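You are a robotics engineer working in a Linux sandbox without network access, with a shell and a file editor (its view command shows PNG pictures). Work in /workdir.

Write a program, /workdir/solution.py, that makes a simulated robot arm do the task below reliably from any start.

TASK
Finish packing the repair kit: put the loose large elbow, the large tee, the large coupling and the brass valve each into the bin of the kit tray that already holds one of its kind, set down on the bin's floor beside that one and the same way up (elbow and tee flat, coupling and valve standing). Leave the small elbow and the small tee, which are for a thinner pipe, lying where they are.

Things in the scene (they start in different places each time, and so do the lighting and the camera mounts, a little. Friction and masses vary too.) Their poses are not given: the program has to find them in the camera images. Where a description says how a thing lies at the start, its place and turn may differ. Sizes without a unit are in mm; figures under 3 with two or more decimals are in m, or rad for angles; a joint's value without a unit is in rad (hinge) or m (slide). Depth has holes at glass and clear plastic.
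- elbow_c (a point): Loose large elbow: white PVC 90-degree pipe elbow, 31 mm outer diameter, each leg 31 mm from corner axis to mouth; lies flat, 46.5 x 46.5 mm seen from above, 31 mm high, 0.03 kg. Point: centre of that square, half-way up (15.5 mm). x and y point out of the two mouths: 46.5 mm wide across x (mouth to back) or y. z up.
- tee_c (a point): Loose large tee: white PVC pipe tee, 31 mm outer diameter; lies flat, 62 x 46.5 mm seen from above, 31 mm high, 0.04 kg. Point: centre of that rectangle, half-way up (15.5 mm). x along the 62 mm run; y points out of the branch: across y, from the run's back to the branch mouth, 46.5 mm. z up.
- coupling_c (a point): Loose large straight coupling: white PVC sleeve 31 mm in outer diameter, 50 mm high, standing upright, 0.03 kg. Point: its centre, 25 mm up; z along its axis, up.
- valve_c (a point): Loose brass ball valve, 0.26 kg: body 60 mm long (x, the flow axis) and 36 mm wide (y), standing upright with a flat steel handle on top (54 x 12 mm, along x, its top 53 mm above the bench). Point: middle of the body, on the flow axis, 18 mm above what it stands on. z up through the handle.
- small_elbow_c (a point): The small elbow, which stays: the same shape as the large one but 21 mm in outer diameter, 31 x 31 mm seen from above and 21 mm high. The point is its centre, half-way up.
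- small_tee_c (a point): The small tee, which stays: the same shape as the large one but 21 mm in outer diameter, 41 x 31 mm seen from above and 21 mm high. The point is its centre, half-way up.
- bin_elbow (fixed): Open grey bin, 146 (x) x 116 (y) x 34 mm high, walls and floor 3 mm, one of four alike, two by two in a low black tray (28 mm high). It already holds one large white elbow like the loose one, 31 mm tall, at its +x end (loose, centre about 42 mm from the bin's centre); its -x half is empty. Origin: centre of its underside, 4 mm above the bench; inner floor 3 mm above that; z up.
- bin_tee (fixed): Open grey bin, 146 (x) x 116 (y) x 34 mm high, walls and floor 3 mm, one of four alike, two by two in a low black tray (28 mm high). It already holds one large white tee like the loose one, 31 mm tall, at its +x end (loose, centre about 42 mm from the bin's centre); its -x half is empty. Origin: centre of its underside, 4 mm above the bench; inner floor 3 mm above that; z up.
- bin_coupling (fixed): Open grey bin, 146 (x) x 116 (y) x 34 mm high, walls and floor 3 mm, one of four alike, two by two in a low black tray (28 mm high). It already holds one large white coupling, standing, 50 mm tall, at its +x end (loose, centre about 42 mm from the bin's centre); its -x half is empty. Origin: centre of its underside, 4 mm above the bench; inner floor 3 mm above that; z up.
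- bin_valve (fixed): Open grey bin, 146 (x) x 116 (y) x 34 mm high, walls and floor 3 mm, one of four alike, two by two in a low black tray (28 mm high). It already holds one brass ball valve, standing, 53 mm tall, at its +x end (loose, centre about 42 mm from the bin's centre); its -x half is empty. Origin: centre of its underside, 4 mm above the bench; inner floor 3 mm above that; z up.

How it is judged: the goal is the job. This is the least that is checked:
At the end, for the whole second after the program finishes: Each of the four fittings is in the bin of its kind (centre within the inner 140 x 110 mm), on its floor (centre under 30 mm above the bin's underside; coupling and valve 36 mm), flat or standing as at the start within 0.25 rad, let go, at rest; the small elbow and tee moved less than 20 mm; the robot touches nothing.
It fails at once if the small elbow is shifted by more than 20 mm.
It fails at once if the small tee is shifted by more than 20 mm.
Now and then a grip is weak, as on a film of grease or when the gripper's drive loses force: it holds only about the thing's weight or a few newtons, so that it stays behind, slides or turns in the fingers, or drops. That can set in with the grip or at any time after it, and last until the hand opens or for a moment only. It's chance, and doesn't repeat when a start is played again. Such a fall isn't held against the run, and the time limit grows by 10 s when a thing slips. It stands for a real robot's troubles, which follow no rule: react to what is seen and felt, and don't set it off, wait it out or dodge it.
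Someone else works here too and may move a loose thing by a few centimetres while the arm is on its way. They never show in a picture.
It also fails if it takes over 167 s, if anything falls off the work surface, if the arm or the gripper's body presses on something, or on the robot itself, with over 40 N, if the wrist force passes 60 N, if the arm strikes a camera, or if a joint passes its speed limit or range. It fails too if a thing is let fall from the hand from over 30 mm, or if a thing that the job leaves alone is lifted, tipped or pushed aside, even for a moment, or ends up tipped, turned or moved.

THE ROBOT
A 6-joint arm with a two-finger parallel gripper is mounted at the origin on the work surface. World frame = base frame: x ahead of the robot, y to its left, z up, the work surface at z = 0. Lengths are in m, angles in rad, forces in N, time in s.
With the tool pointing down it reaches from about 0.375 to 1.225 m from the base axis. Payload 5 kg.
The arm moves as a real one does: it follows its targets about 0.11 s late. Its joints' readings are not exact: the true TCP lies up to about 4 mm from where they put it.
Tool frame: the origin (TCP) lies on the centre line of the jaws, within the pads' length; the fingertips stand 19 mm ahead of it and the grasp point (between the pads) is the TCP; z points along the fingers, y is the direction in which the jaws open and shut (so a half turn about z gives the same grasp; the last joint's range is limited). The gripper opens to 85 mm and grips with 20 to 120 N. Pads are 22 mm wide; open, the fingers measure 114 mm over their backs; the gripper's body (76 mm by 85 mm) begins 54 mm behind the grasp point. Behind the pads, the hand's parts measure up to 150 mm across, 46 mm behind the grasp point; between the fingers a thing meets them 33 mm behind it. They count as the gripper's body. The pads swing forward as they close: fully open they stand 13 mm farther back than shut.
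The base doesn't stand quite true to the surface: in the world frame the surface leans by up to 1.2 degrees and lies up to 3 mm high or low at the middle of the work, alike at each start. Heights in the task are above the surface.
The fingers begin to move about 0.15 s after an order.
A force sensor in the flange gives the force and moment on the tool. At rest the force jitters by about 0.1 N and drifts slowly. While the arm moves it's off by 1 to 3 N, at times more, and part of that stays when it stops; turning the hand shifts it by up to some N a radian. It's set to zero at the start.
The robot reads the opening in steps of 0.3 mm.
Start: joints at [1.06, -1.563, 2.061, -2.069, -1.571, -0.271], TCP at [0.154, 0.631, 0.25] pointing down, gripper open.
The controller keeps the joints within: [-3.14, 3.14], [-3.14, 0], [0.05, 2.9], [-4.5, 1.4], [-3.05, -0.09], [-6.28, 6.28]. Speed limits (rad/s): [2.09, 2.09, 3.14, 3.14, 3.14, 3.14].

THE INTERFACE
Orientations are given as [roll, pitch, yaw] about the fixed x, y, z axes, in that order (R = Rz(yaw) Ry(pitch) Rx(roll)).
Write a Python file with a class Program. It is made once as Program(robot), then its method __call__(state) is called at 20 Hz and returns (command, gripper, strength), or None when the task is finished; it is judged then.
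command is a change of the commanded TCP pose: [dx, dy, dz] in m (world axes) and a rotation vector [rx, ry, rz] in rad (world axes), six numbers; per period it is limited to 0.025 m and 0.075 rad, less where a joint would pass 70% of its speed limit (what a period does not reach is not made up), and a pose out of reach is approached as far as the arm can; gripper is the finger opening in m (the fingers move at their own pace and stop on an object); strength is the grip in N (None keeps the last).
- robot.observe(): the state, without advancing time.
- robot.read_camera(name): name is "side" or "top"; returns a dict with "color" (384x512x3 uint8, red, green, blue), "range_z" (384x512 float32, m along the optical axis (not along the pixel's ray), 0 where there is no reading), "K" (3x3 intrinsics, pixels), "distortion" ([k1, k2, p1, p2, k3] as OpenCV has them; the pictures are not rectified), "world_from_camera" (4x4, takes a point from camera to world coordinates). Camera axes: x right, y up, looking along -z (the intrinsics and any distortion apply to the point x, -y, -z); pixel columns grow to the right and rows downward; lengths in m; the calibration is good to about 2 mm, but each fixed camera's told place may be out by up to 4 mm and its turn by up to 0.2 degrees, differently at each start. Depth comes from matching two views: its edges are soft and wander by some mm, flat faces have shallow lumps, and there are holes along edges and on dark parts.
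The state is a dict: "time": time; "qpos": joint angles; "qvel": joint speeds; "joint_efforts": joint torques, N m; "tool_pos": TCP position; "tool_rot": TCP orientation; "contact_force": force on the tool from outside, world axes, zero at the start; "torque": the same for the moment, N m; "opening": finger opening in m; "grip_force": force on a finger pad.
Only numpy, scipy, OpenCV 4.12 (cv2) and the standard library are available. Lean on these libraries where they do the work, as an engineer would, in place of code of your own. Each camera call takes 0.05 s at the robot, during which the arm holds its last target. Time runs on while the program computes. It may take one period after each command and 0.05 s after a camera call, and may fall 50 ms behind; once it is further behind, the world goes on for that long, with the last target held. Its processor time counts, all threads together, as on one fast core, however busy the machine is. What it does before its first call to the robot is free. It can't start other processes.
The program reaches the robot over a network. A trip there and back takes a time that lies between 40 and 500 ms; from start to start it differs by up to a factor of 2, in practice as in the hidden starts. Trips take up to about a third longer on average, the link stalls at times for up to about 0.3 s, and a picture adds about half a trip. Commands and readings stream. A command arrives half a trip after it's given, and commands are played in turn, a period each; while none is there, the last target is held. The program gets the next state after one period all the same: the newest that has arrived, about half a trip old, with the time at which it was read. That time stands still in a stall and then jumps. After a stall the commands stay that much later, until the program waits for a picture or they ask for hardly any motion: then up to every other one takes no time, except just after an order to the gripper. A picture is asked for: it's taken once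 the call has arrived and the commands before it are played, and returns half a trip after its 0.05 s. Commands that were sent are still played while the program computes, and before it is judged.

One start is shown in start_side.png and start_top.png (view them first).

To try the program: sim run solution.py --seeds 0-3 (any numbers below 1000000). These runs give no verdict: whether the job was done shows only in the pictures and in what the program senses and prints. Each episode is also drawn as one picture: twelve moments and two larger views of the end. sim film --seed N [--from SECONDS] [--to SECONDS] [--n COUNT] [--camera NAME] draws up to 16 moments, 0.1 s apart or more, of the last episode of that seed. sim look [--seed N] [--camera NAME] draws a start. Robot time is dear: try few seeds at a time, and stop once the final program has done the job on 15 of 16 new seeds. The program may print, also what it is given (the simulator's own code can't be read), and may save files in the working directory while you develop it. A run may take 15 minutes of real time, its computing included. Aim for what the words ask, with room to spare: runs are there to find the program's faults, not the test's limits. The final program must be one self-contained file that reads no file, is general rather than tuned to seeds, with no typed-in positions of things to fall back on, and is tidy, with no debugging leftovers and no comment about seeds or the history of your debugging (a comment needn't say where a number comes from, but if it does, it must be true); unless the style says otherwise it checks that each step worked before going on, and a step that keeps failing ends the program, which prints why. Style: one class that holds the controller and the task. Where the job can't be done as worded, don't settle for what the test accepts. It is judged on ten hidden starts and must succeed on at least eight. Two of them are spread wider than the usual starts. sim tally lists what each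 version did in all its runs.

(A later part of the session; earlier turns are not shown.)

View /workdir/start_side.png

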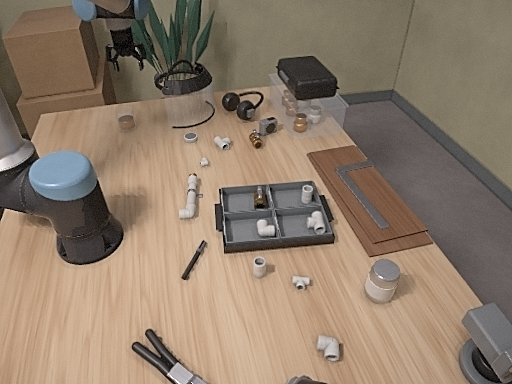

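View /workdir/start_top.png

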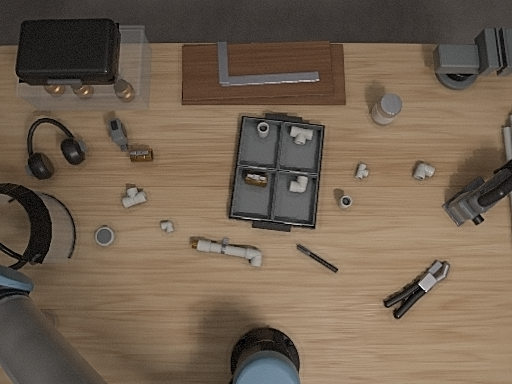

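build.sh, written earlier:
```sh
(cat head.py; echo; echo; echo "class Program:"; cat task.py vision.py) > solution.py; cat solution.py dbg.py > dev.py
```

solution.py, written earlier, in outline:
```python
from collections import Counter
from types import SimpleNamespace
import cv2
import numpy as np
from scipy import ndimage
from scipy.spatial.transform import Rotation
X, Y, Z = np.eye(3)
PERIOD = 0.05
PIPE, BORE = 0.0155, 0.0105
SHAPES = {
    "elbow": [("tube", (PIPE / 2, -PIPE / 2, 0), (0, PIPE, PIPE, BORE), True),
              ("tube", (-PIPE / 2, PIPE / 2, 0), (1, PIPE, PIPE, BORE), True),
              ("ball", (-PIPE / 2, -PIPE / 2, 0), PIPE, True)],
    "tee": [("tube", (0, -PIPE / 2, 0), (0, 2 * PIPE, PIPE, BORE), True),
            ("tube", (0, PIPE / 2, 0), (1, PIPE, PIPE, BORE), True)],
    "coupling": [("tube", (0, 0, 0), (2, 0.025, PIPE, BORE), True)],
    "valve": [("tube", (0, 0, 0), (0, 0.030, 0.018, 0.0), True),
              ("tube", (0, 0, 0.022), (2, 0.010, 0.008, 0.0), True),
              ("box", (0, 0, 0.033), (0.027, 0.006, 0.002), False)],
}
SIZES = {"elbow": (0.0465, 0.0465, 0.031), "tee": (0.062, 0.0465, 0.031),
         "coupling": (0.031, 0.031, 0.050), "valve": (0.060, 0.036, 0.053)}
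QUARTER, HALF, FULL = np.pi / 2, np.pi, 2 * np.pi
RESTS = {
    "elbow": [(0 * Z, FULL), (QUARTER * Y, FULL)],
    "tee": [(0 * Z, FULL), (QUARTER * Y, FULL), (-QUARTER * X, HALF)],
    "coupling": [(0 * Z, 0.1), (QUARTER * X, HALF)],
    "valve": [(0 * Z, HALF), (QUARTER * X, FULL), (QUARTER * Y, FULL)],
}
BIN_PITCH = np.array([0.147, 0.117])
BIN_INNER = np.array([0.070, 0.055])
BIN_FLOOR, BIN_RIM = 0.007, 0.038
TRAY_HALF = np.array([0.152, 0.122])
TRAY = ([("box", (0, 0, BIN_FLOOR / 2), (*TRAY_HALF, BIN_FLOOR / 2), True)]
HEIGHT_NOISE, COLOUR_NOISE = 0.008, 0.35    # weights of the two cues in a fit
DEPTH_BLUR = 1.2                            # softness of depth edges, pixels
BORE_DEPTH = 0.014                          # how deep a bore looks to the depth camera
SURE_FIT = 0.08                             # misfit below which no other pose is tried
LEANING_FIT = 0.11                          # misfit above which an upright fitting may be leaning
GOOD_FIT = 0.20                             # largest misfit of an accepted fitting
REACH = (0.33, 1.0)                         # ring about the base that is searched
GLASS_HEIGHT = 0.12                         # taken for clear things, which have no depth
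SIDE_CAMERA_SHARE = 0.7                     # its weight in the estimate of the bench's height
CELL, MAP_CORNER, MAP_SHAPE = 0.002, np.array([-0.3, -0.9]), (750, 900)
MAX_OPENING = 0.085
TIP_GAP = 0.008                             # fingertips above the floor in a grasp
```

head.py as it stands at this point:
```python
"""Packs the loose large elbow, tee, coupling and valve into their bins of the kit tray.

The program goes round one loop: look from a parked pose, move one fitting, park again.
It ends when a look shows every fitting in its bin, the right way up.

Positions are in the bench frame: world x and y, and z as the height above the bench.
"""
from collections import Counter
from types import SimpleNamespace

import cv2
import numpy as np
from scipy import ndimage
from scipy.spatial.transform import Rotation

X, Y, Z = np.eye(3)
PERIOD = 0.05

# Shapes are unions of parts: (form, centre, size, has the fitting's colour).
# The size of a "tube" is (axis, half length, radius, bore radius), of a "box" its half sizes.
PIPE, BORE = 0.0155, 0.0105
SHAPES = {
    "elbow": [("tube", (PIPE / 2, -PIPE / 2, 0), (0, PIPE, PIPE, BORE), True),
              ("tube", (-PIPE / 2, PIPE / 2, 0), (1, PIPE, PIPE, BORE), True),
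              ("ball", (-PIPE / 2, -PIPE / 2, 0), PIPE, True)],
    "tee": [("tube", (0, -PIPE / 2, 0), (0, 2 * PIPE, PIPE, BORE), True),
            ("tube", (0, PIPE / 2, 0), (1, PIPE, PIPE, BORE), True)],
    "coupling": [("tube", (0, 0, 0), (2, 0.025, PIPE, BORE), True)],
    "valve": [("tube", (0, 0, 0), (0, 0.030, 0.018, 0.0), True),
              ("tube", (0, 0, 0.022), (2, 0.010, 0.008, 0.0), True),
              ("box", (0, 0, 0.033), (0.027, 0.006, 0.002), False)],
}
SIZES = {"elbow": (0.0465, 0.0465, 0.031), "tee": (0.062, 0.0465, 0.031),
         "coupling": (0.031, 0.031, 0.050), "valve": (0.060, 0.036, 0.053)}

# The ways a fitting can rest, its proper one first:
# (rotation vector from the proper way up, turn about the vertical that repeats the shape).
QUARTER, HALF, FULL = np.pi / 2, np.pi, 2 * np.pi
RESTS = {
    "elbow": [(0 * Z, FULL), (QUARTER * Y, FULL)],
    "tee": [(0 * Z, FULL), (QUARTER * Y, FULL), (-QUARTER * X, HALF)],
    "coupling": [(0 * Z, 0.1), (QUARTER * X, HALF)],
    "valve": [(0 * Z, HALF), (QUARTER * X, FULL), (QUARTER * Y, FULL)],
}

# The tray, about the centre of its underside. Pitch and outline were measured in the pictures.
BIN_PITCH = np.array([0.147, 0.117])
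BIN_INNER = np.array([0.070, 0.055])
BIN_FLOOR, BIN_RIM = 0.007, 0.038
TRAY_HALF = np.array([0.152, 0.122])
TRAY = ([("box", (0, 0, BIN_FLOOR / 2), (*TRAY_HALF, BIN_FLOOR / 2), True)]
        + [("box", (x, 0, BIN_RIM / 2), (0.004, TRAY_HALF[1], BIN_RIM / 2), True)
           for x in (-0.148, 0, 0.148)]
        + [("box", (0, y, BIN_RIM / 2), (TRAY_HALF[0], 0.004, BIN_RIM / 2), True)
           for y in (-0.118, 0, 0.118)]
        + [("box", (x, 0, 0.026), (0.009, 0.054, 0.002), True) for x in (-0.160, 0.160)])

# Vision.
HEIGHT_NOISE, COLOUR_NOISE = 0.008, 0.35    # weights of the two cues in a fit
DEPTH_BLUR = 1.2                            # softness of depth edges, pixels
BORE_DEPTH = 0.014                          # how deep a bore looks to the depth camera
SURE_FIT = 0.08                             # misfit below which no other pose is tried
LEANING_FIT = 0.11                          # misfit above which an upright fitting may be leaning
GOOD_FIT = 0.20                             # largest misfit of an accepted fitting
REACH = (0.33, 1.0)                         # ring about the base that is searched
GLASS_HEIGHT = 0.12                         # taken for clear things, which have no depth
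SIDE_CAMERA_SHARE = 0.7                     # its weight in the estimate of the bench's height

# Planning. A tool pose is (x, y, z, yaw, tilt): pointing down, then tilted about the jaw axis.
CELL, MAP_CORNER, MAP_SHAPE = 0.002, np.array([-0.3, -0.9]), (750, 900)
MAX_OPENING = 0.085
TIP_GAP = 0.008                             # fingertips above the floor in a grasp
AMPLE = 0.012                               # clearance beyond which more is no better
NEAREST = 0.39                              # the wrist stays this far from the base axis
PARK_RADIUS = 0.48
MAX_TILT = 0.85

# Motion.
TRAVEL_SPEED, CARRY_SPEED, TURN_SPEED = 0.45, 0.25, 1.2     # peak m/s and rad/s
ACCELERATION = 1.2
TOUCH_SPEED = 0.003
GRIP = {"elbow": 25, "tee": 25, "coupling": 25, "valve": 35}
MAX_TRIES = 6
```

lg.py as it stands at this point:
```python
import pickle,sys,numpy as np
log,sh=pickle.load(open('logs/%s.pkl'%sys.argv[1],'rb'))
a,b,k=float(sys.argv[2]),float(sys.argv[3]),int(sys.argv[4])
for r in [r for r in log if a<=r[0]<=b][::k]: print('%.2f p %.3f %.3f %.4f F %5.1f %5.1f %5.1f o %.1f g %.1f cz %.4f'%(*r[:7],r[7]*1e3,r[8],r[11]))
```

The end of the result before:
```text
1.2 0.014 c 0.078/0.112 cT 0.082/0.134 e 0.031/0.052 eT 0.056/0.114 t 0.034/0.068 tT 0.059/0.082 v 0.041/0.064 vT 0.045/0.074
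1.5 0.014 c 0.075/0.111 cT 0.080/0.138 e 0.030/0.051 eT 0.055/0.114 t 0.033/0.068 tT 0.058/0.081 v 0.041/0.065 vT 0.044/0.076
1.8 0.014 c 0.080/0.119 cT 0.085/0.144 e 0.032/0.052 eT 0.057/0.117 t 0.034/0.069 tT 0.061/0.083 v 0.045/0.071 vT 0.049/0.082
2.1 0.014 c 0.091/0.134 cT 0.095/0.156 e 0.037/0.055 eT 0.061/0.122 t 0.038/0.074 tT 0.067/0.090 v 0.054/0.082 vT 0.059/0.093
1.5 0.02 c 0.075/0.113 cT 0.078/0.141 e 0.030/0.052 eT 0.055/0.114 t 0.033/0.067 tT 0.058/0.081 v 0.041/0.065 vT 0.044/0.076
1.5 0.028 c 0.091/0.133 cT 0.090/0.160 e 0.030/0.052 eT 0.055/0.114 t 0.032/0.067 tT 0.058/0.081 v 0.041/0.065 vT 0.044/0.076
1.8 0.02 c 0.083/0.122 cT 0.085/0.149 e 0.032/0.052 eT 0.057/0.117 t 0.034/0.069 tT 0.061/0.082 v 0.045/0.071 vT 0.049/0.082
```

```bash
cd /workdir; sed -i 's/^DEPTH_BLUR = 1.2/DEPTH_BLUR = 1.4/; s/^BORE_DEPTH = 0.014/BORE_DEPTH = 0.018/; s/^GOOD_FIT = 0.20/GOOD_FIT = 0.22/' head.py; sh build.sh; cat > top1.py <<'E'

_D = Program
class Program(_D):
    sab=None
    def unpacked(s,sc):
        if s.sab is None: s.sab={'coupling','valve'}
        return [f for f in super().unpacked(sc) if f.kind in ('coupling','valve')]
    def grasps(s,f):
        for y,w,r in super().grasps(f):
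            if f.kind in s.sab:
                if f.kind=='coupling' or w>.05: yield y,w,QUARTER
            else: yield y,w,r
    def transfer(s,sc,p):
        r=yield from super().transfer(sc,p)
        if r.startswith('stood'): s.sab.discard(p.fitting.kind)
        return r
E
cat dev.py top1.py > dev1.py; sim run dev1.py --seeds 20-21
```

```text
seed 20: stopped at 167.01 s: out of time (167.01 s, 6.16 s of it while the program computed)
  peaks (forces smoothed over 0.04 s; joint_speed as a share of its limit): {'wrist_N': 49.61, 'joint_speed': 0.69}; upsets: ['elbow was moved 26 mm at 51.1 s']
  printed:
    [  2.1 s] see t:0.02 e:0.02 v:0.04 v:0.05 c:0.05 t:0.05 e:0.05 c:0.08
    [  2.1 s] coupling pick [ 0.429  0.318  0.029  1.571 -0.785] open 60 room 14.5 place [0.332 0.276 0.026 2.264 0.785]
    [  7.8 s]   change 0.0061 0.0017 0.2479 0.1476 1.0000
    [ 19.9 s]   lower v0.003 touch False 0.0 mm above limit, open 29.9 grip 27
    [ 21.6 s] coupling: stood up on the bench
    [ 23.5 s] see t:0.02 e:0.02 v:0.04 v:0.05 t:0.04 e:0.05 c:0.09 c(1.57):0.02
    [ 23.5 s]   off target [-10.4   3.9]
    [ 23.5 s] coupling pick [ 0.336  0.266  0.029  2.24  -0.785] open 60 room 14.5 place [0.332 0.276 0.026 2.264 0.785]
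    [ 27.7 s]   change 0.0040 0.0004 0.0677 0.0591 1.0000
    [ 37.0 s]   lower v0.020 touch True 4.1 mm above limit, open 29.9 grip 29
    [ 38.6 s] coupling: stood up on the bench
    [ 40.6 s] see t:0.02 e:0.03 v:0.04 v:0.04 t:0.04 e:0.04 c:0.12 c:0.10
    [ 40.6 s]   off target [-18.9   5.3]
    [ 40.6 s] coupling pick [0.34  0.258 0.026 1.571 0.   ] open 60 room 14.5 place [ 0.435 -0.13   0.033  0.005  0.   ]
    [ 44.1 s]   change 0.0042 0.0021 0.1614 0.1838 1.0000
    [ 55.5 s]   lower v0.003 touch True 2.1 mm above limit, open 30.5 grip 25
    [ 57.1 s] coupling: set down in its bin
    [ 59.8 s] see t:0.02 v:0.04 v:0.04 t:0.04 e:0.04 c:0.11 e:0.03 c:0.06
    [ 59.8 s]   off target [  8.  -11.1]
    [ 59.8 s] valve pick [0.432 0.211 0.027 0.168 0.   ] open 83 room 11.5 place [ 0.436  0.212  0.027 -1.118  0.   ]
    [ 63.9 s]   change 0.0065 0.0012 0.0886 0.0839 1.0000
    [ 73.3 s]   lower v0.003 touch True 3.6 mm above limit, open 59.3 grip 39
    [ 74.8 s] valve: taken to a free part of the bench
    [ 78.1 s] see t:0.02 v:0.04 t:0.04 e:0.04 c:0.10 e:0.04 c:0.05 v:0.03
    [ 78.1 s]   off target [ 7.7 -1.8]
    [ 78.1 s] valve pick [ 0.438  0.204  0.027 -1.129 -0.785] open 83 room 11.5 place [ 0.436  0.204  0.023 -1.133  0.785]
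    [ 83.6 s]   change 0.0079 0.0031 0.0695 0.0761 1.0000
    [ 95.8 s]   lower v0.003 touch False 0.0 mm above limit, open 59.3 grip 38
    [ 97.5 s] valve: stood up on the bench
    [100.8 s] see t:0.02 v:0.04 t:0.04 e:0.04 c:0.10 e:0.02 c:0.05 v(1.57):0.05
    [100.8 s]   off target [ 4.9 -4.2]
    [100.8 s] valve pick [ 0.434  0.198  0.026  1.983 -0.785] open 83 room 11.5 place [0.436 0.196 0.023 1.993 0.785]
    [105.2 s]   change 0.0067 0.0007 0.1063 0.1001 1.0000
    [114.8 s]   lower v0.003 touch True 6.0 mm above limit, open 59.3 grip 40
    [116.3 s] valve: stood up on the bench
    [118.5 s] see t:0.03 v:0.04 t:0.05 e:0.05 c:0.11 e:0.04 c:0.05 v(1.57):0.06
    [118.5 s]   off target [-45.1   4. ]
    [118.5 s] valve pick [ 0.451  0.153  0.026 -1.117  0.785] open 83 room 11.5 place [ 0.452  0.156  0.023 -1.238 -0.785]
    [123.7 s]   change 0.0045 0.0007 0.1283 0.1127 1.0000
    [133.2 s]   lower v0.020 touch True 0.3 mm above limit, open 59.3 grip 40
    [134.8 s] valve: stood up on the bench
    [138.0 s] see t:0.03 v:0.05 t:0.05 e:0.04 c:0.11 e:0.03 c:0.06 v(2.11):0.05
    [138.0 s]   off target [46.1 -2. ]
    [138.0 s] valve pick [ 0.465  0.112  0.023 -1.181  0.   ] open 83 room 11.5 place [ 0.468  0.148  0.022 -1.265  0.   ]
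    [143.2 s]   change 0.0081 0.0008 0.1347 0.1472 1.0000
    [151.1 s]   lower v0.003 touch True 4.3 mm above limit, open 59.6 grip 39
    [152.8 s] valve: taken to a free part of the bench
    [156.1 s] see t:0.02 v:0.04 t:0.04 e:0.05 c:0.09 e:0.03 c:0.05 v(1.57):0.07
    [156.1 s]   off target [-1.  -2.9]
    [156.1 s] valve pick [ 0.465  0.148  0.026  1.863 -0.785] open 83 room 11.5 place [0.468 0.148 0.023 1.877 0.785]
    [160.8 s]   change 0.0053 0.0009 0.1090 0.1041 1.0000
seed 21: ran (144.06 s, 3.53 s of it while the program computed)
  peaks (forces smoothed over 0.04 s; joint_speed as a share of its limit): {'wrist_N': 23.59, 'joint_speed': 0.7}
  printed:
    [  3.0 s] see e:0.02 t:0.02 c:0.04 c:0.05 v:0.05 v:0.05 t:0.08 e:0.09
    [  3.0 s] coupling pick [ 0.541 -0.274  0.029 -1.571 -0.785] open 60 room 14.5 place [ 0.54  -0.276  0.026 -2.043  0.785]
    [ 11.3 s]   change 0.0028 0.0003 0.0364 0.0408 1.0000
    [ 24.6 s]   lower v0.003 touch False 0.0 mm above limit, open 30.2 grip 28
    [ 26.3 s] coupling: stood up on the bench
    [ 30.9 s] see e:0.02 t:0.02 c:0.07 v:0.05 v:0.05 t:0.07 e:0.09 c(1.57):0.02
    [ 30.9 s]   off target [-2.7  0.7]
    [ 30.9 s] coupling pick [ 0.542 -0.274  0.029  1.091  0.785] open 60 room 14.5 place [ 0.54  -0.268  0.026  1.11  -0.785]
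    [ 36.9 s]   change 0.0028 0.0000 0.0373 0.0442 1.0000
    [ 47.6 s]   lower v0.003 touch True 6.1 mm above limit, open 29.9 grip 27
    [ 49.3 s] coupling: stood up on the bench
    [ 52.7 s] see e:0.02 t:0.02 c:0.06 v:0.05 v:0.05 t:0.07 e:0.09 c:0.10
    [ 52.7 s]   off target [12.5 -2. ]
    [ 52.7 s] valve pick [ 0.366  0.351  0.027  2.307 -0.785] open 83 room 11.5 place [0.332 0.332 0.023 2.356 0.785]
    [ 57.9 s]   change 0.0073 0.0033 0.0843 0.0890 1.0000
    [ 70.6 s]   lower v0.003 touch True 2.0 mm above limit, open 59.0 grip 48
    [ 72.4 s] valve: stood up on the bench
    [ 74.7 s] see e:0.01 t:0.03 c:0.05 v:0.06 t:0.08 e:0.10 c:0.10 v(1.57):0.07
    [ 74.7 s]   off target [-8.9 -2.4]
    [ 74.7 s] valve pick [ 0.34   0.327  0.026 -0.782 -0.785] open 83 room 11.5 place [ 0.324  0.324  0.023 -0.785  0.785]
    [ 80.7 s]   change 0.0065 0.0017 0.1674 0.1592 1.0000
    [ 93.6 s]   lower v0.003 touch False 0.0 mm above limit, open 59.3 grip 38
    [ 95.4 s] valve: stood up on the bench
    [ 98.2 s] see e:0.01 t:0.03 c:0.05 v:0.05 t:0.07 e:0.09 c:0.10 v:0.06
    [ 98.2 s]   off target [-4.7  2.3]
    [ 98.2 s] valve pick [0.322 0.329 0.027 0.746 0.   ] open 68 room 16.0 place [ 0.504  0.081  0.034 -0.166  0.   ]
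    [102.8 s]   change 0.0066 0.0008 0.1340 0.1736 1.0000
    [113.7 s]   lower v0.003 touch True 3.6 mm above limit, open 34.8 grip 36
    [115.4 s] valve: set down in its bin
    [117.9 s] see e:0.01 t:0.03 c:0.05 v:0.04 t:0.07 e:0.08 c:0.10 v:0.07
    [117.9 s]   off target [-1.8 -3. ]
    [117.9 s] coupling pick [ 0.547 -0.258  0.026 -1.571  0.   ] open 60 room 14.5 place [ 0.481 -0.034  0.033 -0.166  0.   ]
    [124.5 s]   change 0.0050 0.0007 0.0414 0.0409 1.0000
    [135.9 s]   lower v0.003 touch True 2.8 mm above limit, open 30.5 grip 25
    [137.5 s] coupling: set down in its bin
    [140.0 s] see e:0.02 t:0.02 c:0.05 v:0.04 t:0.07 e:0.09 v:0.08 c:0.08
    [140.0 s]   off target [-0.  -2.2]
    [140.0 s] all four fittings are in their bins
    log 40082481
seed 20 drawn, picture: /workdir/pics/film_23_20.png
seed 21 drawn, picture: /workdir/pics/film_23_21.png
2 run
```

```bash
cd /workdir; sim film --seed 20 --from 106 --to 118 --n 16; ls logs
```

View /workdir/pics/film_23_21.png

```text
picture: /workdir/pics/part_0_20.png
40082481.pkl
40082481b.pkl
85196384.pkl
85563484.pkl
```

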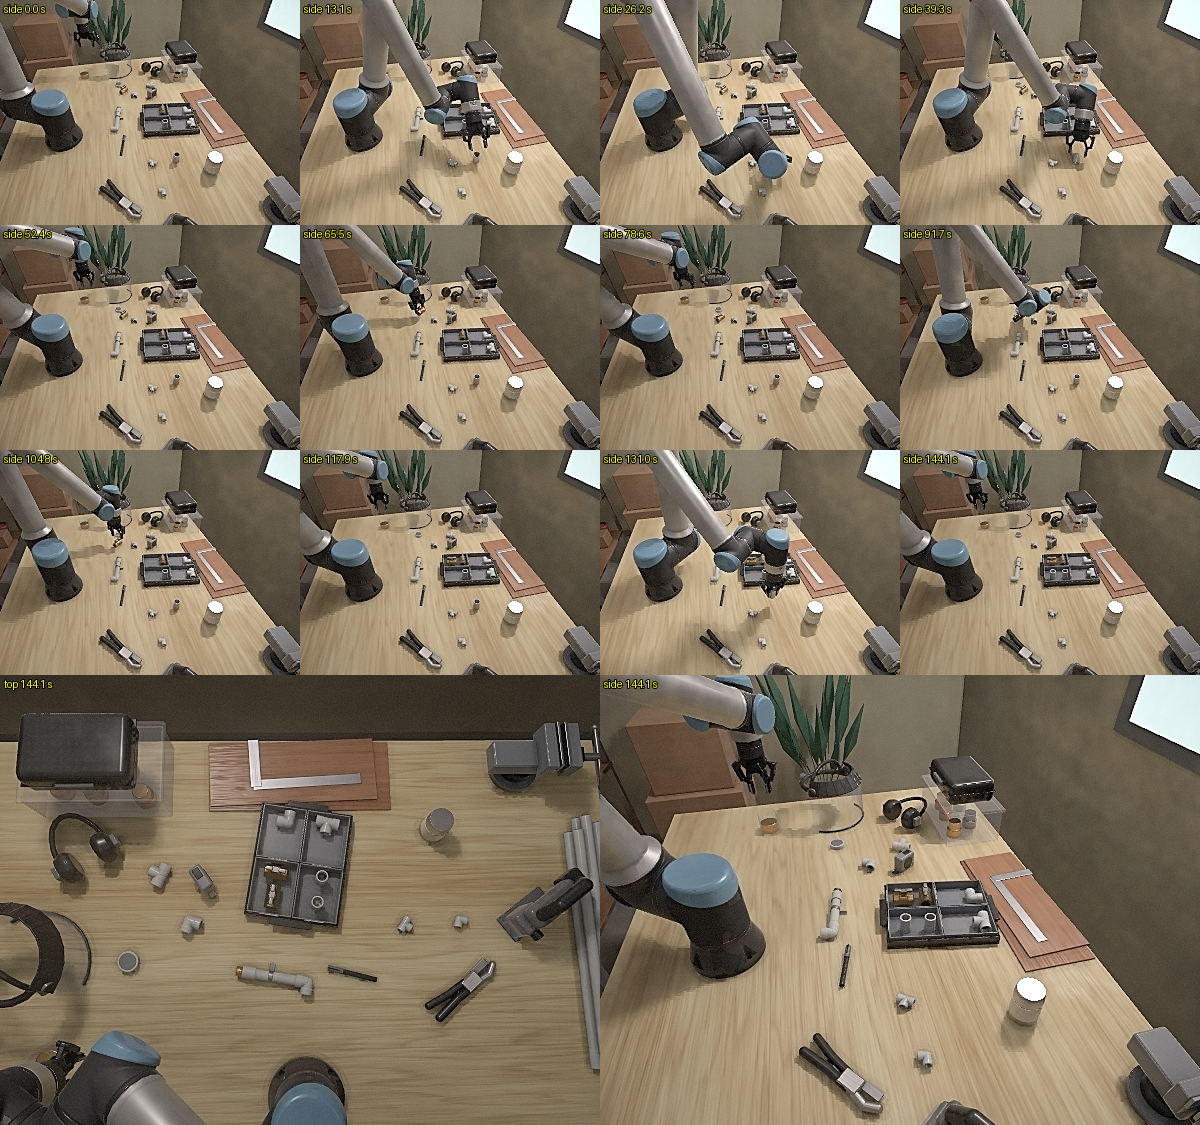

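View /workdir/pics/part_0_20.png

View /workdir/pics/film_23_20.png

```bash
cd /workdir; cat > rp.py <<'E'
import pickle,numpy as np,cv2,solution
from solution import *
np.set_printoptions(precision=3,suppress=True,linewidth=150)
def replay(tag):
    log,sh=pickle.load(open('logs/%s.pkl'%tag,'rb'));sh+=pickle.load(open('logs/%sb.pkl'%tag,'rb'))
    for t,n,c in sh: c['range_z']=c['range_z'].astype(np.float32)/1e4
    class R:
        i=0
        def read_camera(s,n):
            t,m,c=sh[s.i];s.i+=1;assert m==n,(s.i,t,m,n);return c
    r=R();p=Program(r);p.state=dict(time=0,tool_pos=np.array(log[0][1:4]),tool_rot=[3.14,0,1.331]);p.set_up();p.pose=p.park.copy()
    return p,r,sh,log
def at(r,sh,t): r.i=next(i for i,s in enumerate(sh) if s[0]>=t-.06)
def cm(a): return cv2.applyColorMap(np.clip(a/.06*255,0,255).astype(np.uint8),cv2.COLORMAP_TURBO)
def g(a): return np.repeat((a*255).astype(np.uint8)[...,None],3,2)
def strip(p,v,col,f,S=200):
    w=p.window(v.camera,f.position,.05);h,c=p.render(SHAPES[f.kind],f.position,f.rotation,v.camera,w,True)
    return np.hstack([cv2.resize(a,(S,S),interpolation=cv2.INTER_CUBIC) for a in (col[w][...,::-1],cm(v.height[w]),cm(h),g(p.cue(v,f.kind)[w]),g(c))])
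E
cat > a.py <<'E'
from rp import *
p,r,sh,log=replay(40082481);p.survey();at(r,sh,74.7);i=r.i
side,top=p.capture('side',2),p.capture('top',3)
f=p.match(top,'valve',RESTS['valve'][1],np.array([.34,.327,0]));print(f.position,f.misfit)
cv2.imwrite('m.png',np.vstack([strip(p,top,sh[i+2][2]['color'],f,260),strip(p,side,sh[i][2]['color'],f,260)]))
for a in (0,30,45,60,75,90,105,120,135,150,180):
    k=p.match(top,'valve',(np.radians(a)*X,FULL),f.position);s=p.fit(side,'valve',k.position,k.rotation);print(a,'%.3f %.3f'%(k.misfit,s.misfit),k.position,k.rotation[:,2])
E
python3 a.py
```

View /workdir/m.png

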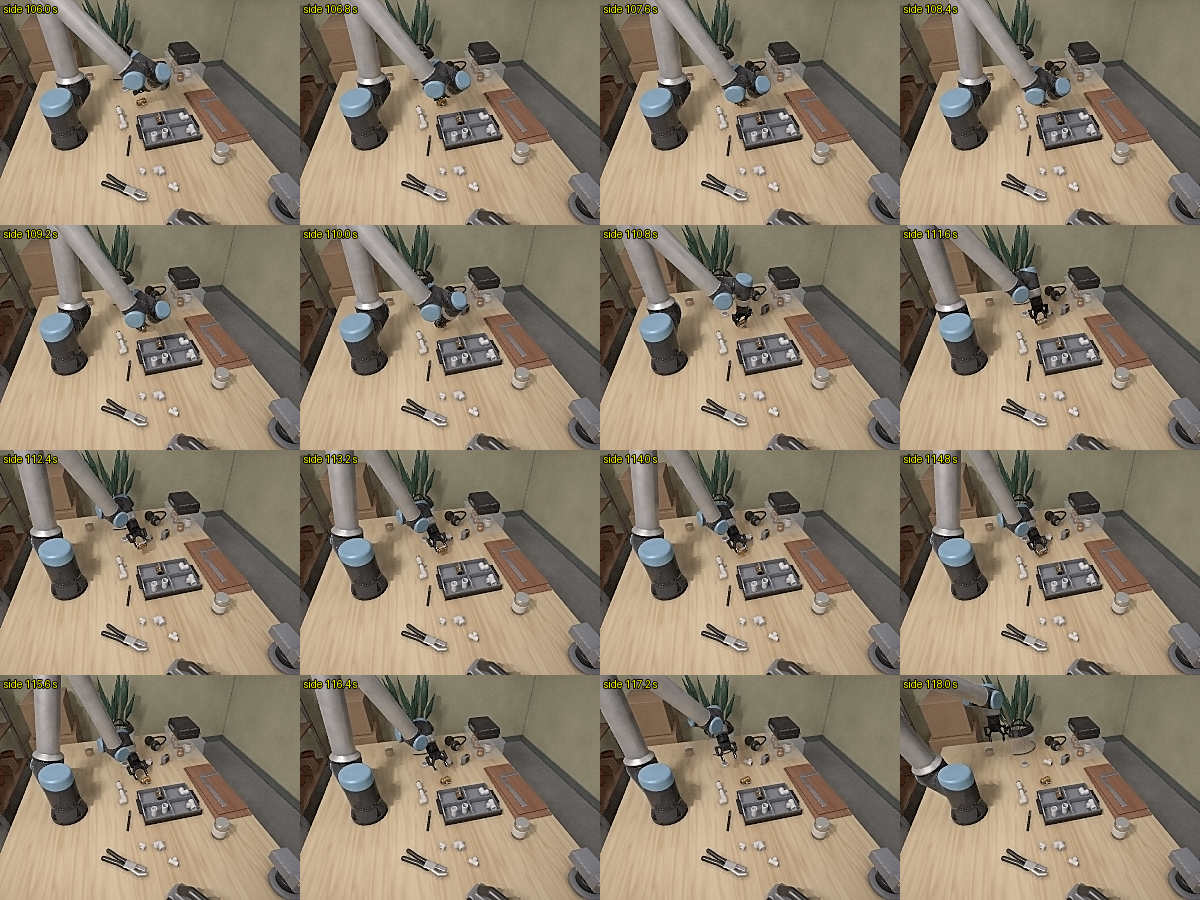

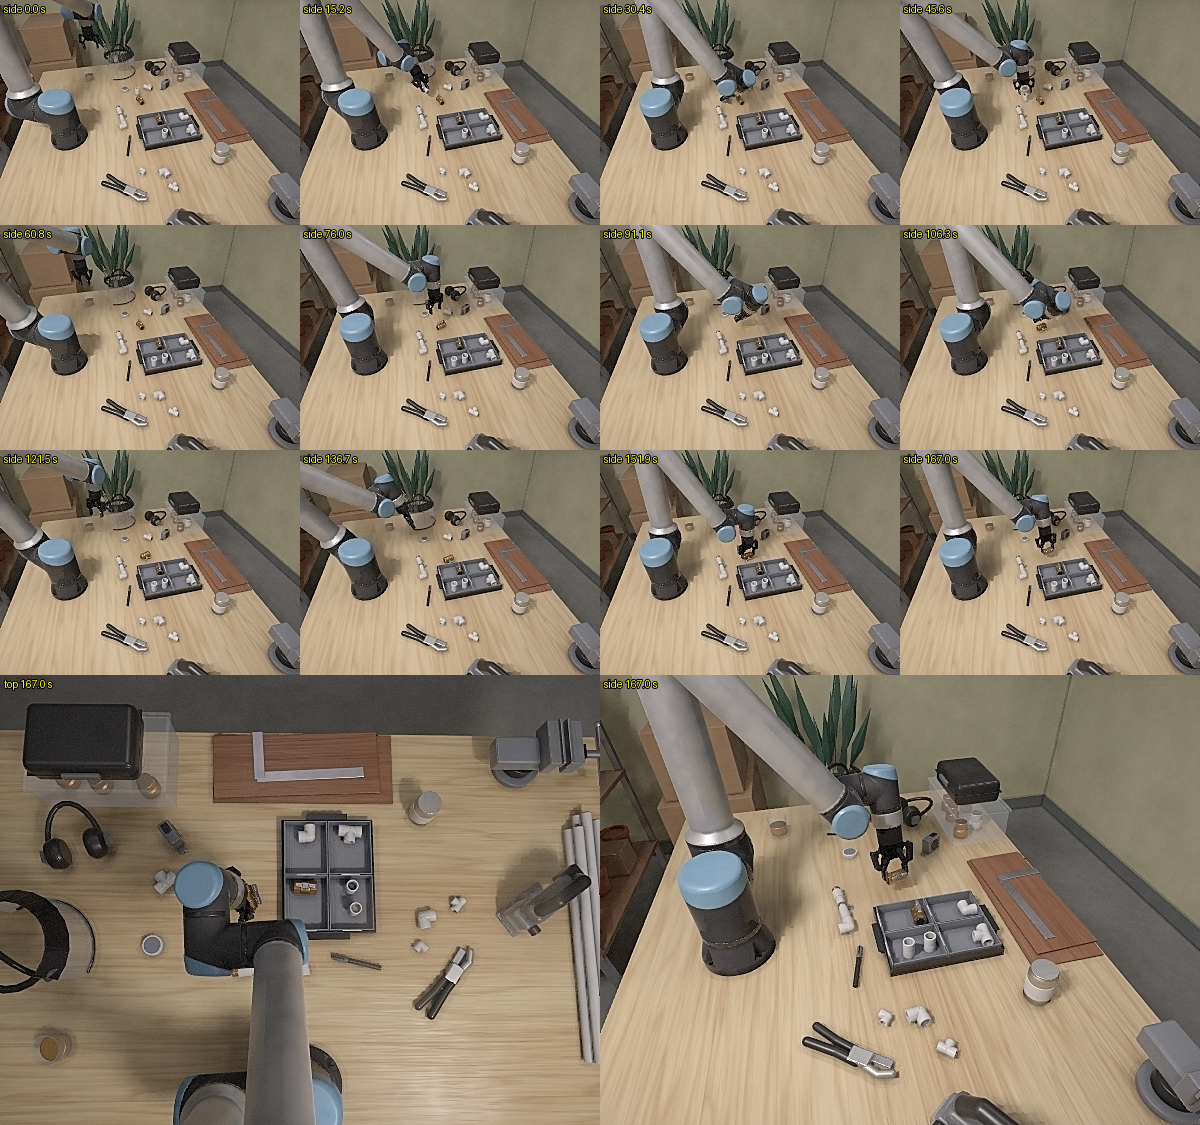

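```text
[0.34  0.327 0.018] 0.06766041
0 0.153 0.133 [0.34  0.327 0.018] [0. 0. 1.]
30 0.168 0.219 [0.34  0.328 0.018] [-0.352  0.356  0.866]
45 0.121 0.198 [0.34  0.327 0.018] [-0.494  0.506  0.707]
60 0.082 0.184 [0.34  0.327 0.018] [-0.614  0.611  0.5  ]
75 0.068 0.163 [0.34  0.327 0.018] [-0.686  0.68   0.259]
90 0.068 0.168 [0.34  0.327 0.018] [-0.707  0.707  0.   ]
105 0.070 0.230 [0.34  0.328 0.018] [-0.679  0.687 -0.259]
120 0.084 0.169 [0.34  0.327 0.023] [-0.611  0.614 -0.5  ]
135 0.124 0.139 [0.339 0.326 0.029] [-0.486  0.513 -0.707]
150 0.157 0.145 [0.339 0.325 0.033] [-0.341  0.366 -0.866]
180 0.172 0.147 [0.339 0.324 0.035] [ 0. -0. -1.]
```

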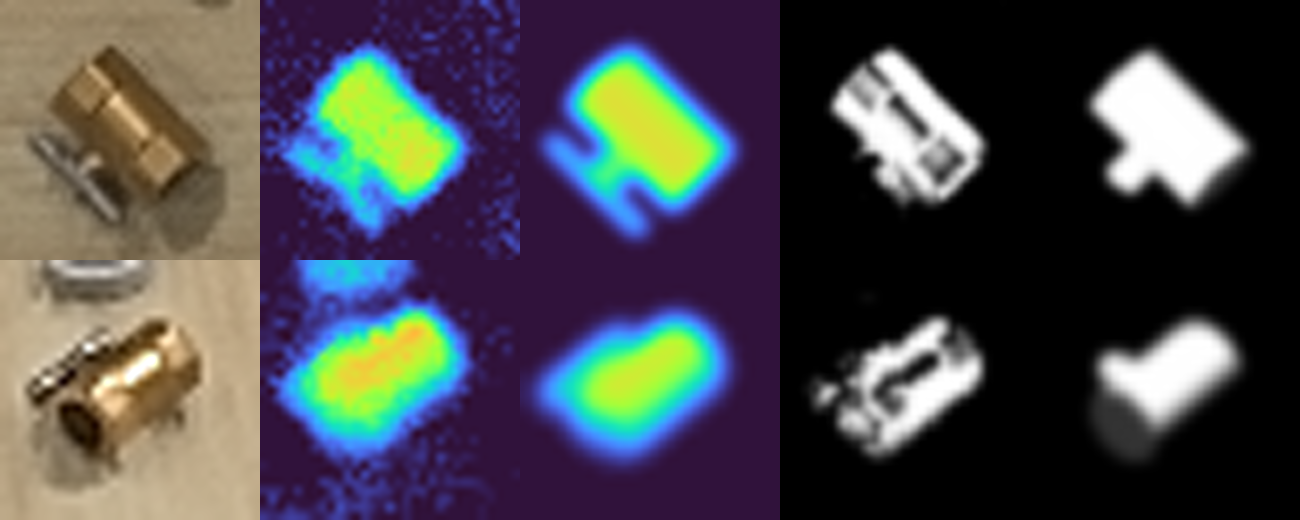

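```bash
cd /workdir; cat > cal.py <<'E'

class Program(_P):
    def pack_kit(s):
        s.set_up(); yield from s.move_to(s.park)
        out=[]
        for xy in ((.45,0),(.6,0),(.45,-.2)):
            yield from s.move_to(np.array([*xy,.16,0,0]),via=(.45,.3) if not out else None); yield from s.settle()
            v=s.capture('top',2); c=s.robot.read_camera('top')
            out.append((s.pose.copy(),v.height,v.valid,v.camera.origin,v.camera.rays,c['color']))
        pickle.dump(out,open('/workdir/logs/cal_%.4f.pkl'%s.tray.position[0],'wb')); print(s.tray.position)
E
cat dev.py cal.py > dev2.py; sim run dev2.py --seeds 20-21;  sim run dev2.py --seeds 0-2; cat > a.py <<'E'
import pickle,glob,numpy as np,cv2
o=[]
for f in sorted(glob.glob('logs/cal_*'))[:2]:
    d=pickle.load(open(f,'rb'))
    o.append(np.hstack([k[5][...,::-1] for k in d]))
    o.append(np.hstack([cv2.applyColorMap(np.clip((k[1]-.42)/.12*255,0,255).astype(np.uint8),cv2.COLORMAP_TURBO) for k in d]))
cv2.imwrite('m.png',np.vstack(o))
E
python3 a.py
```

View /workdir/m.png

```text
seed 20: ran (11.78 s, 0.37 s of it while the program computed)
  peaks (forces smoothed over 0.04 s; joint_speed as a share of its limit): {'wrist_N': 2.55, 'joint_speed': 0.47}; upsets: ['elbow was moved 26 mm at 8.9 s']
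  printed:
    [ 0.53447902 -0.07077067  0.        ]
seed 21: ran (14.77 s, 0.34 s of it while the program computed)
  peaks (forces smoothed over 0.04 s; joint_speed as a share of its limit): {'wrist_N': 1.62, 'joint_speed': 0.47}
  printed:
    [0.58926639 0.00718277 0.        ]
seed 20 drawn, picture: /workdir/pics/film_25_20.png
seed 21 drawn, picture: /workdir/pics/film_25_21.png
2 run
seed 0: ran (12.57 s, 0.27 s of it while the program computed)
  peaks (forces smoothed over 0.04 s; joint_speed as a share of its limit): {'wrist_N': 1.43, 'joint_speed': 0.47}
  printed:
    [ 0.58120379 -0.0155217   0.        ]
seed 1: ran (12.28 s, 0.26 s of it while the program computed)
  peaks (forces smoothed over 0.04 s; joint_speed as a share of its limit): {'wrist_N': 1.44, 'joint_speed': 0.47}
  printed:
    [0.54076965 0.0149401  0.        ]
seed 2: ran (12.33 s, 0.25 s of it while the program computed)
  peaks (forces smoothed over 0.04 s; joint_speed as a share of its limit): {'wrist_N': 1.49, 'joint_speed': 0.47}
  printed:
    [0.50674093 0.01611691 0.        ]
seed 0 drawn, picture: /workdir/pics/film_28_0.png
seed 1 drawn, picture: /workdir/pics/film_28_1.png
seed 2 drawn, picture: /workdir/pics/film_28_2.png
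3 run
```

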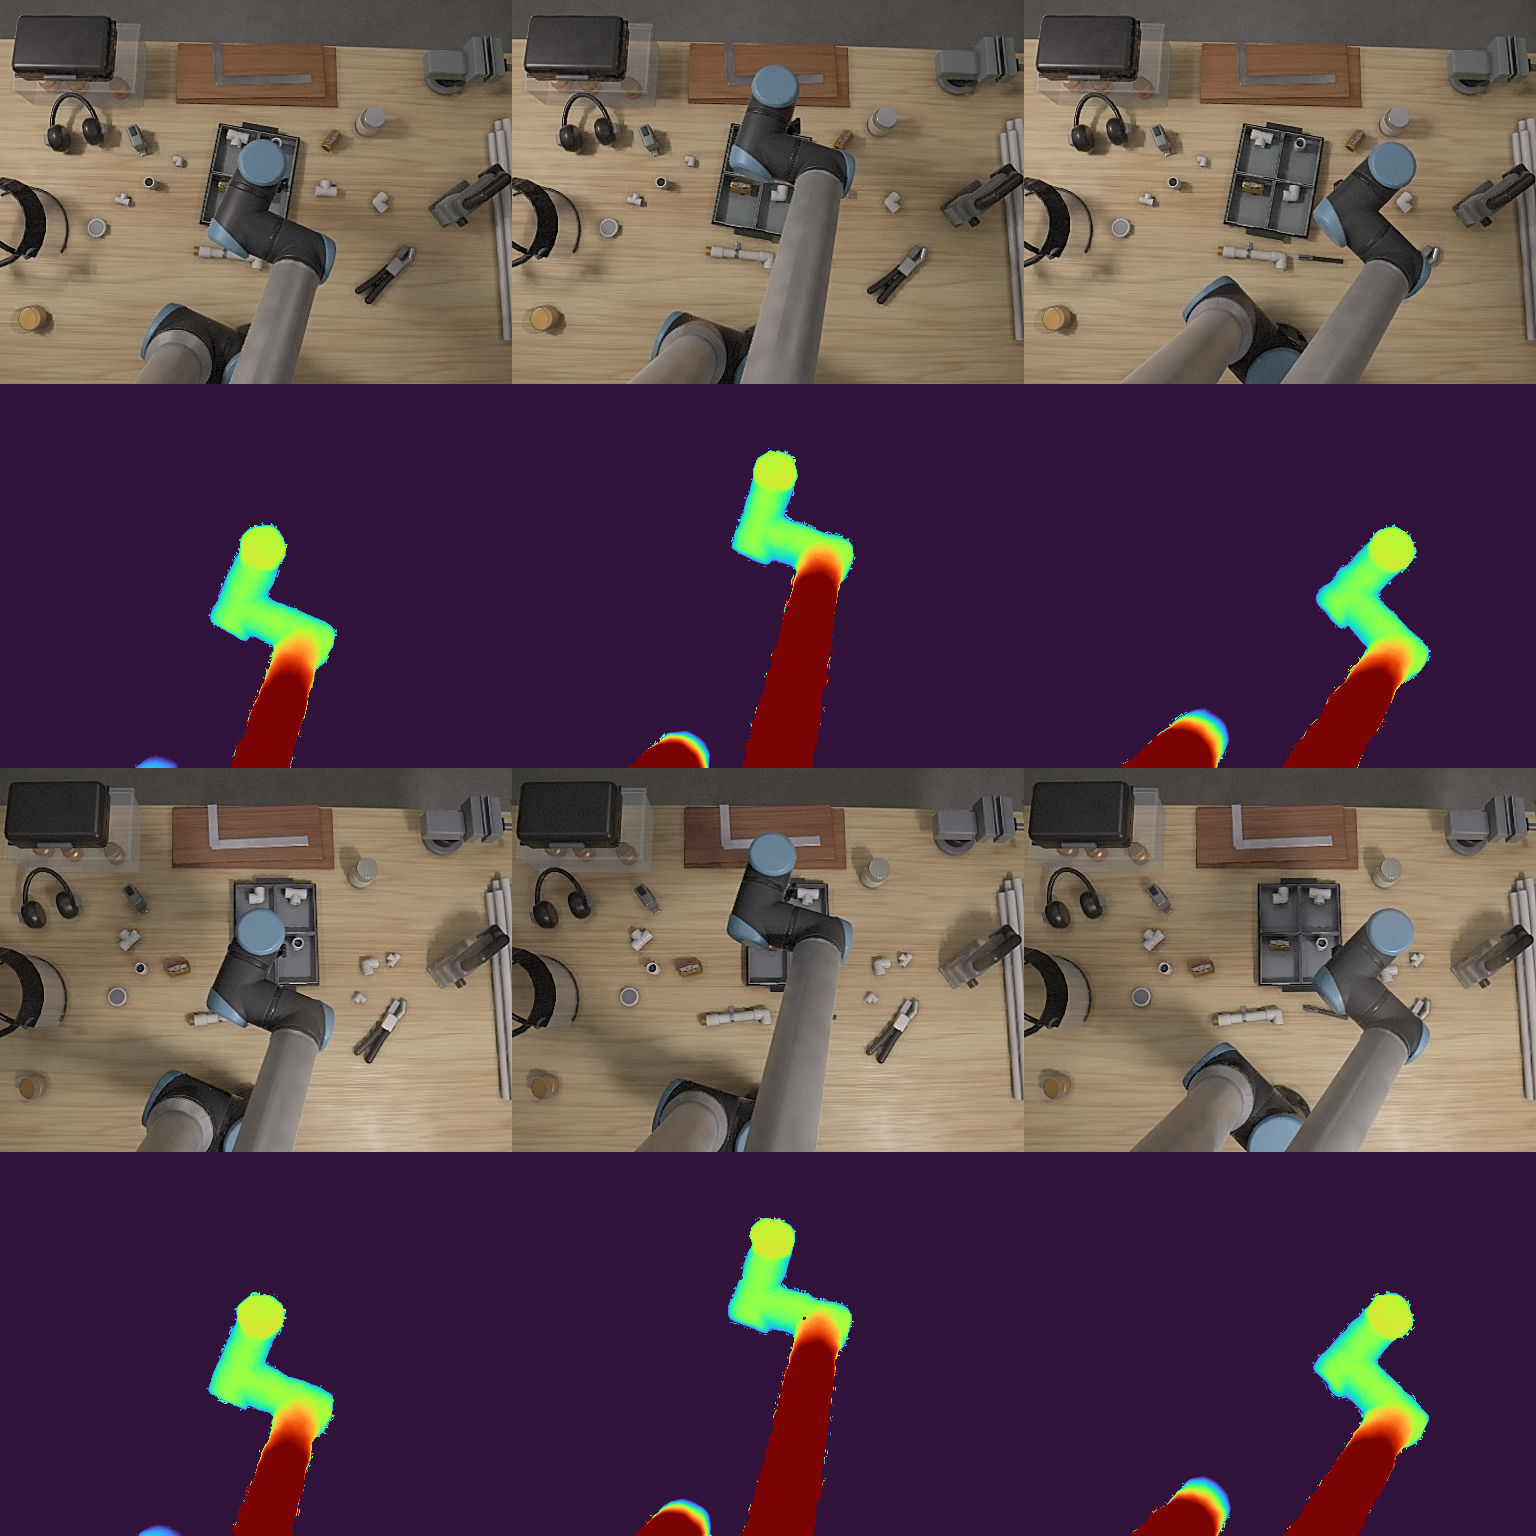

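```bash
cd /workdir; cat > a.py <<'E'
import pickle,glob,numpy as np,cv2
from scipy import ndimage
np.set_printoptions(precision=1,suppress=True)
for f in sorted(glob.glob('logs/cal_*')):
    print(f)
    for pose,h,valid,o,rays,c in pickle.load(open(f,'rb')):
        c=c.astype(np.float32);w=np.log((c[...,0]+8)/(c[...,2]+8))
        P=o+rays*((h-o[2])/rays[...,2])[...,None]
        z=pose[2]+.33;Q=o+rays*((z-o[2])/rays[...,2])[...,None]
        near=np.linalg.norm(Q[...,:2]-pose[:2],axis=2)
        top=np.median(h[(near<.025)&valid]);wc=np.median(w[near<.025])
        m=ndimage.binary_opening(ndimage.binary_fill_holes((w<wc/2)&(near<.065)),iterations=2)
        r=[]
        for dz in (0,.008,.016):
            Q=o+rays*((top-dz-o[2])/rays[...,2])[...,None];r.append((Q[m][:,:2].mean(0)-pose[:2])*1e3)
        print(pose[:2]*100,'%.1f w %.2f n %d'%((top-pose[2])*1e3,wc,m.sum()),*r)
E
python3 a.py
```

```text
logs/cal_0.5067.pkl
[45.  0.] 325.4 w -0.33 n 1899 [-2.9  1.8] [-0.9  1.5] [1.1 1.1]
[60.  0.] 325.4 w -0.33 n 1524 [-8.5  1. ] [-5.   0.6] [-1.4  0.3]
[ 45. -20.] 324.9 w -0.33 n 1660 [-5.  8.] [-3.1  5.5] [-1.1  3.1]
logs/cal_0.5345.pkl
[45.  0.] 326.6 w -0.33 n 1949 [-6.8 -4.7] [-5.1 -5.1] [-3.4 -5.4]
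[60.  0.] 326.7 w -0.33 n 1632 [-10.   -4.7] [-6.8 -5.1] [-3.5 -5.4]
[ 45. -20.] 327.4 w -0.27 n 1590 [-7.4 -0.6] [-5.7 -3. ] [-4.1 -5.5]
logs/cal_0.5408.pkl
[45.  0.] 321.6 w -0.30 n 1893 [-7.9  0.5] [-6.   0.4] [-4.   0.3]
[60.  0.] 321.2 w -0.30 n 1542 [-12.2  -0.3] [-8.7 -0.4] [-5.2 -0.5]
[ 45. -20.] 321.3 w -0.30 n 1681 [-8.3  6.5] [-6.3  4.3] [-4.3  2.2]
logs/cal_0.5812.pkl
[45.  0.] 324.2 w -0.32 n 2012 [-6.4 -1. ] [-4.4 -1.1] [-2.5 -1.1]
[60.  0.] 325.2 w -0.32 n 1657 [-11.7  -1.7] [-8.2 -1.7] [-4.6 -1.7]
[ 45. -20.] 324.4 w -0.31 n 1824 [-7.1  6.5] [-5.2  4.3] [-3.2  2.1]
logs/cal_0.5893.pkl
[45.  0.] 322.9 w -0.28 n 1947 [-6.   0.2] [-4.3 -0.1] [-2.5 -0.4]
[60.  0.] 322.9 w -0.26 n 1590 [-8.8 -0.1] [-5.5 -0.4] [-2.1 -0.7]
[ 45. -20.] 322.8 w -0.31 n 1709 [-6.1  6.5] [-4.4  4.1] [-2.7  1.7]
```

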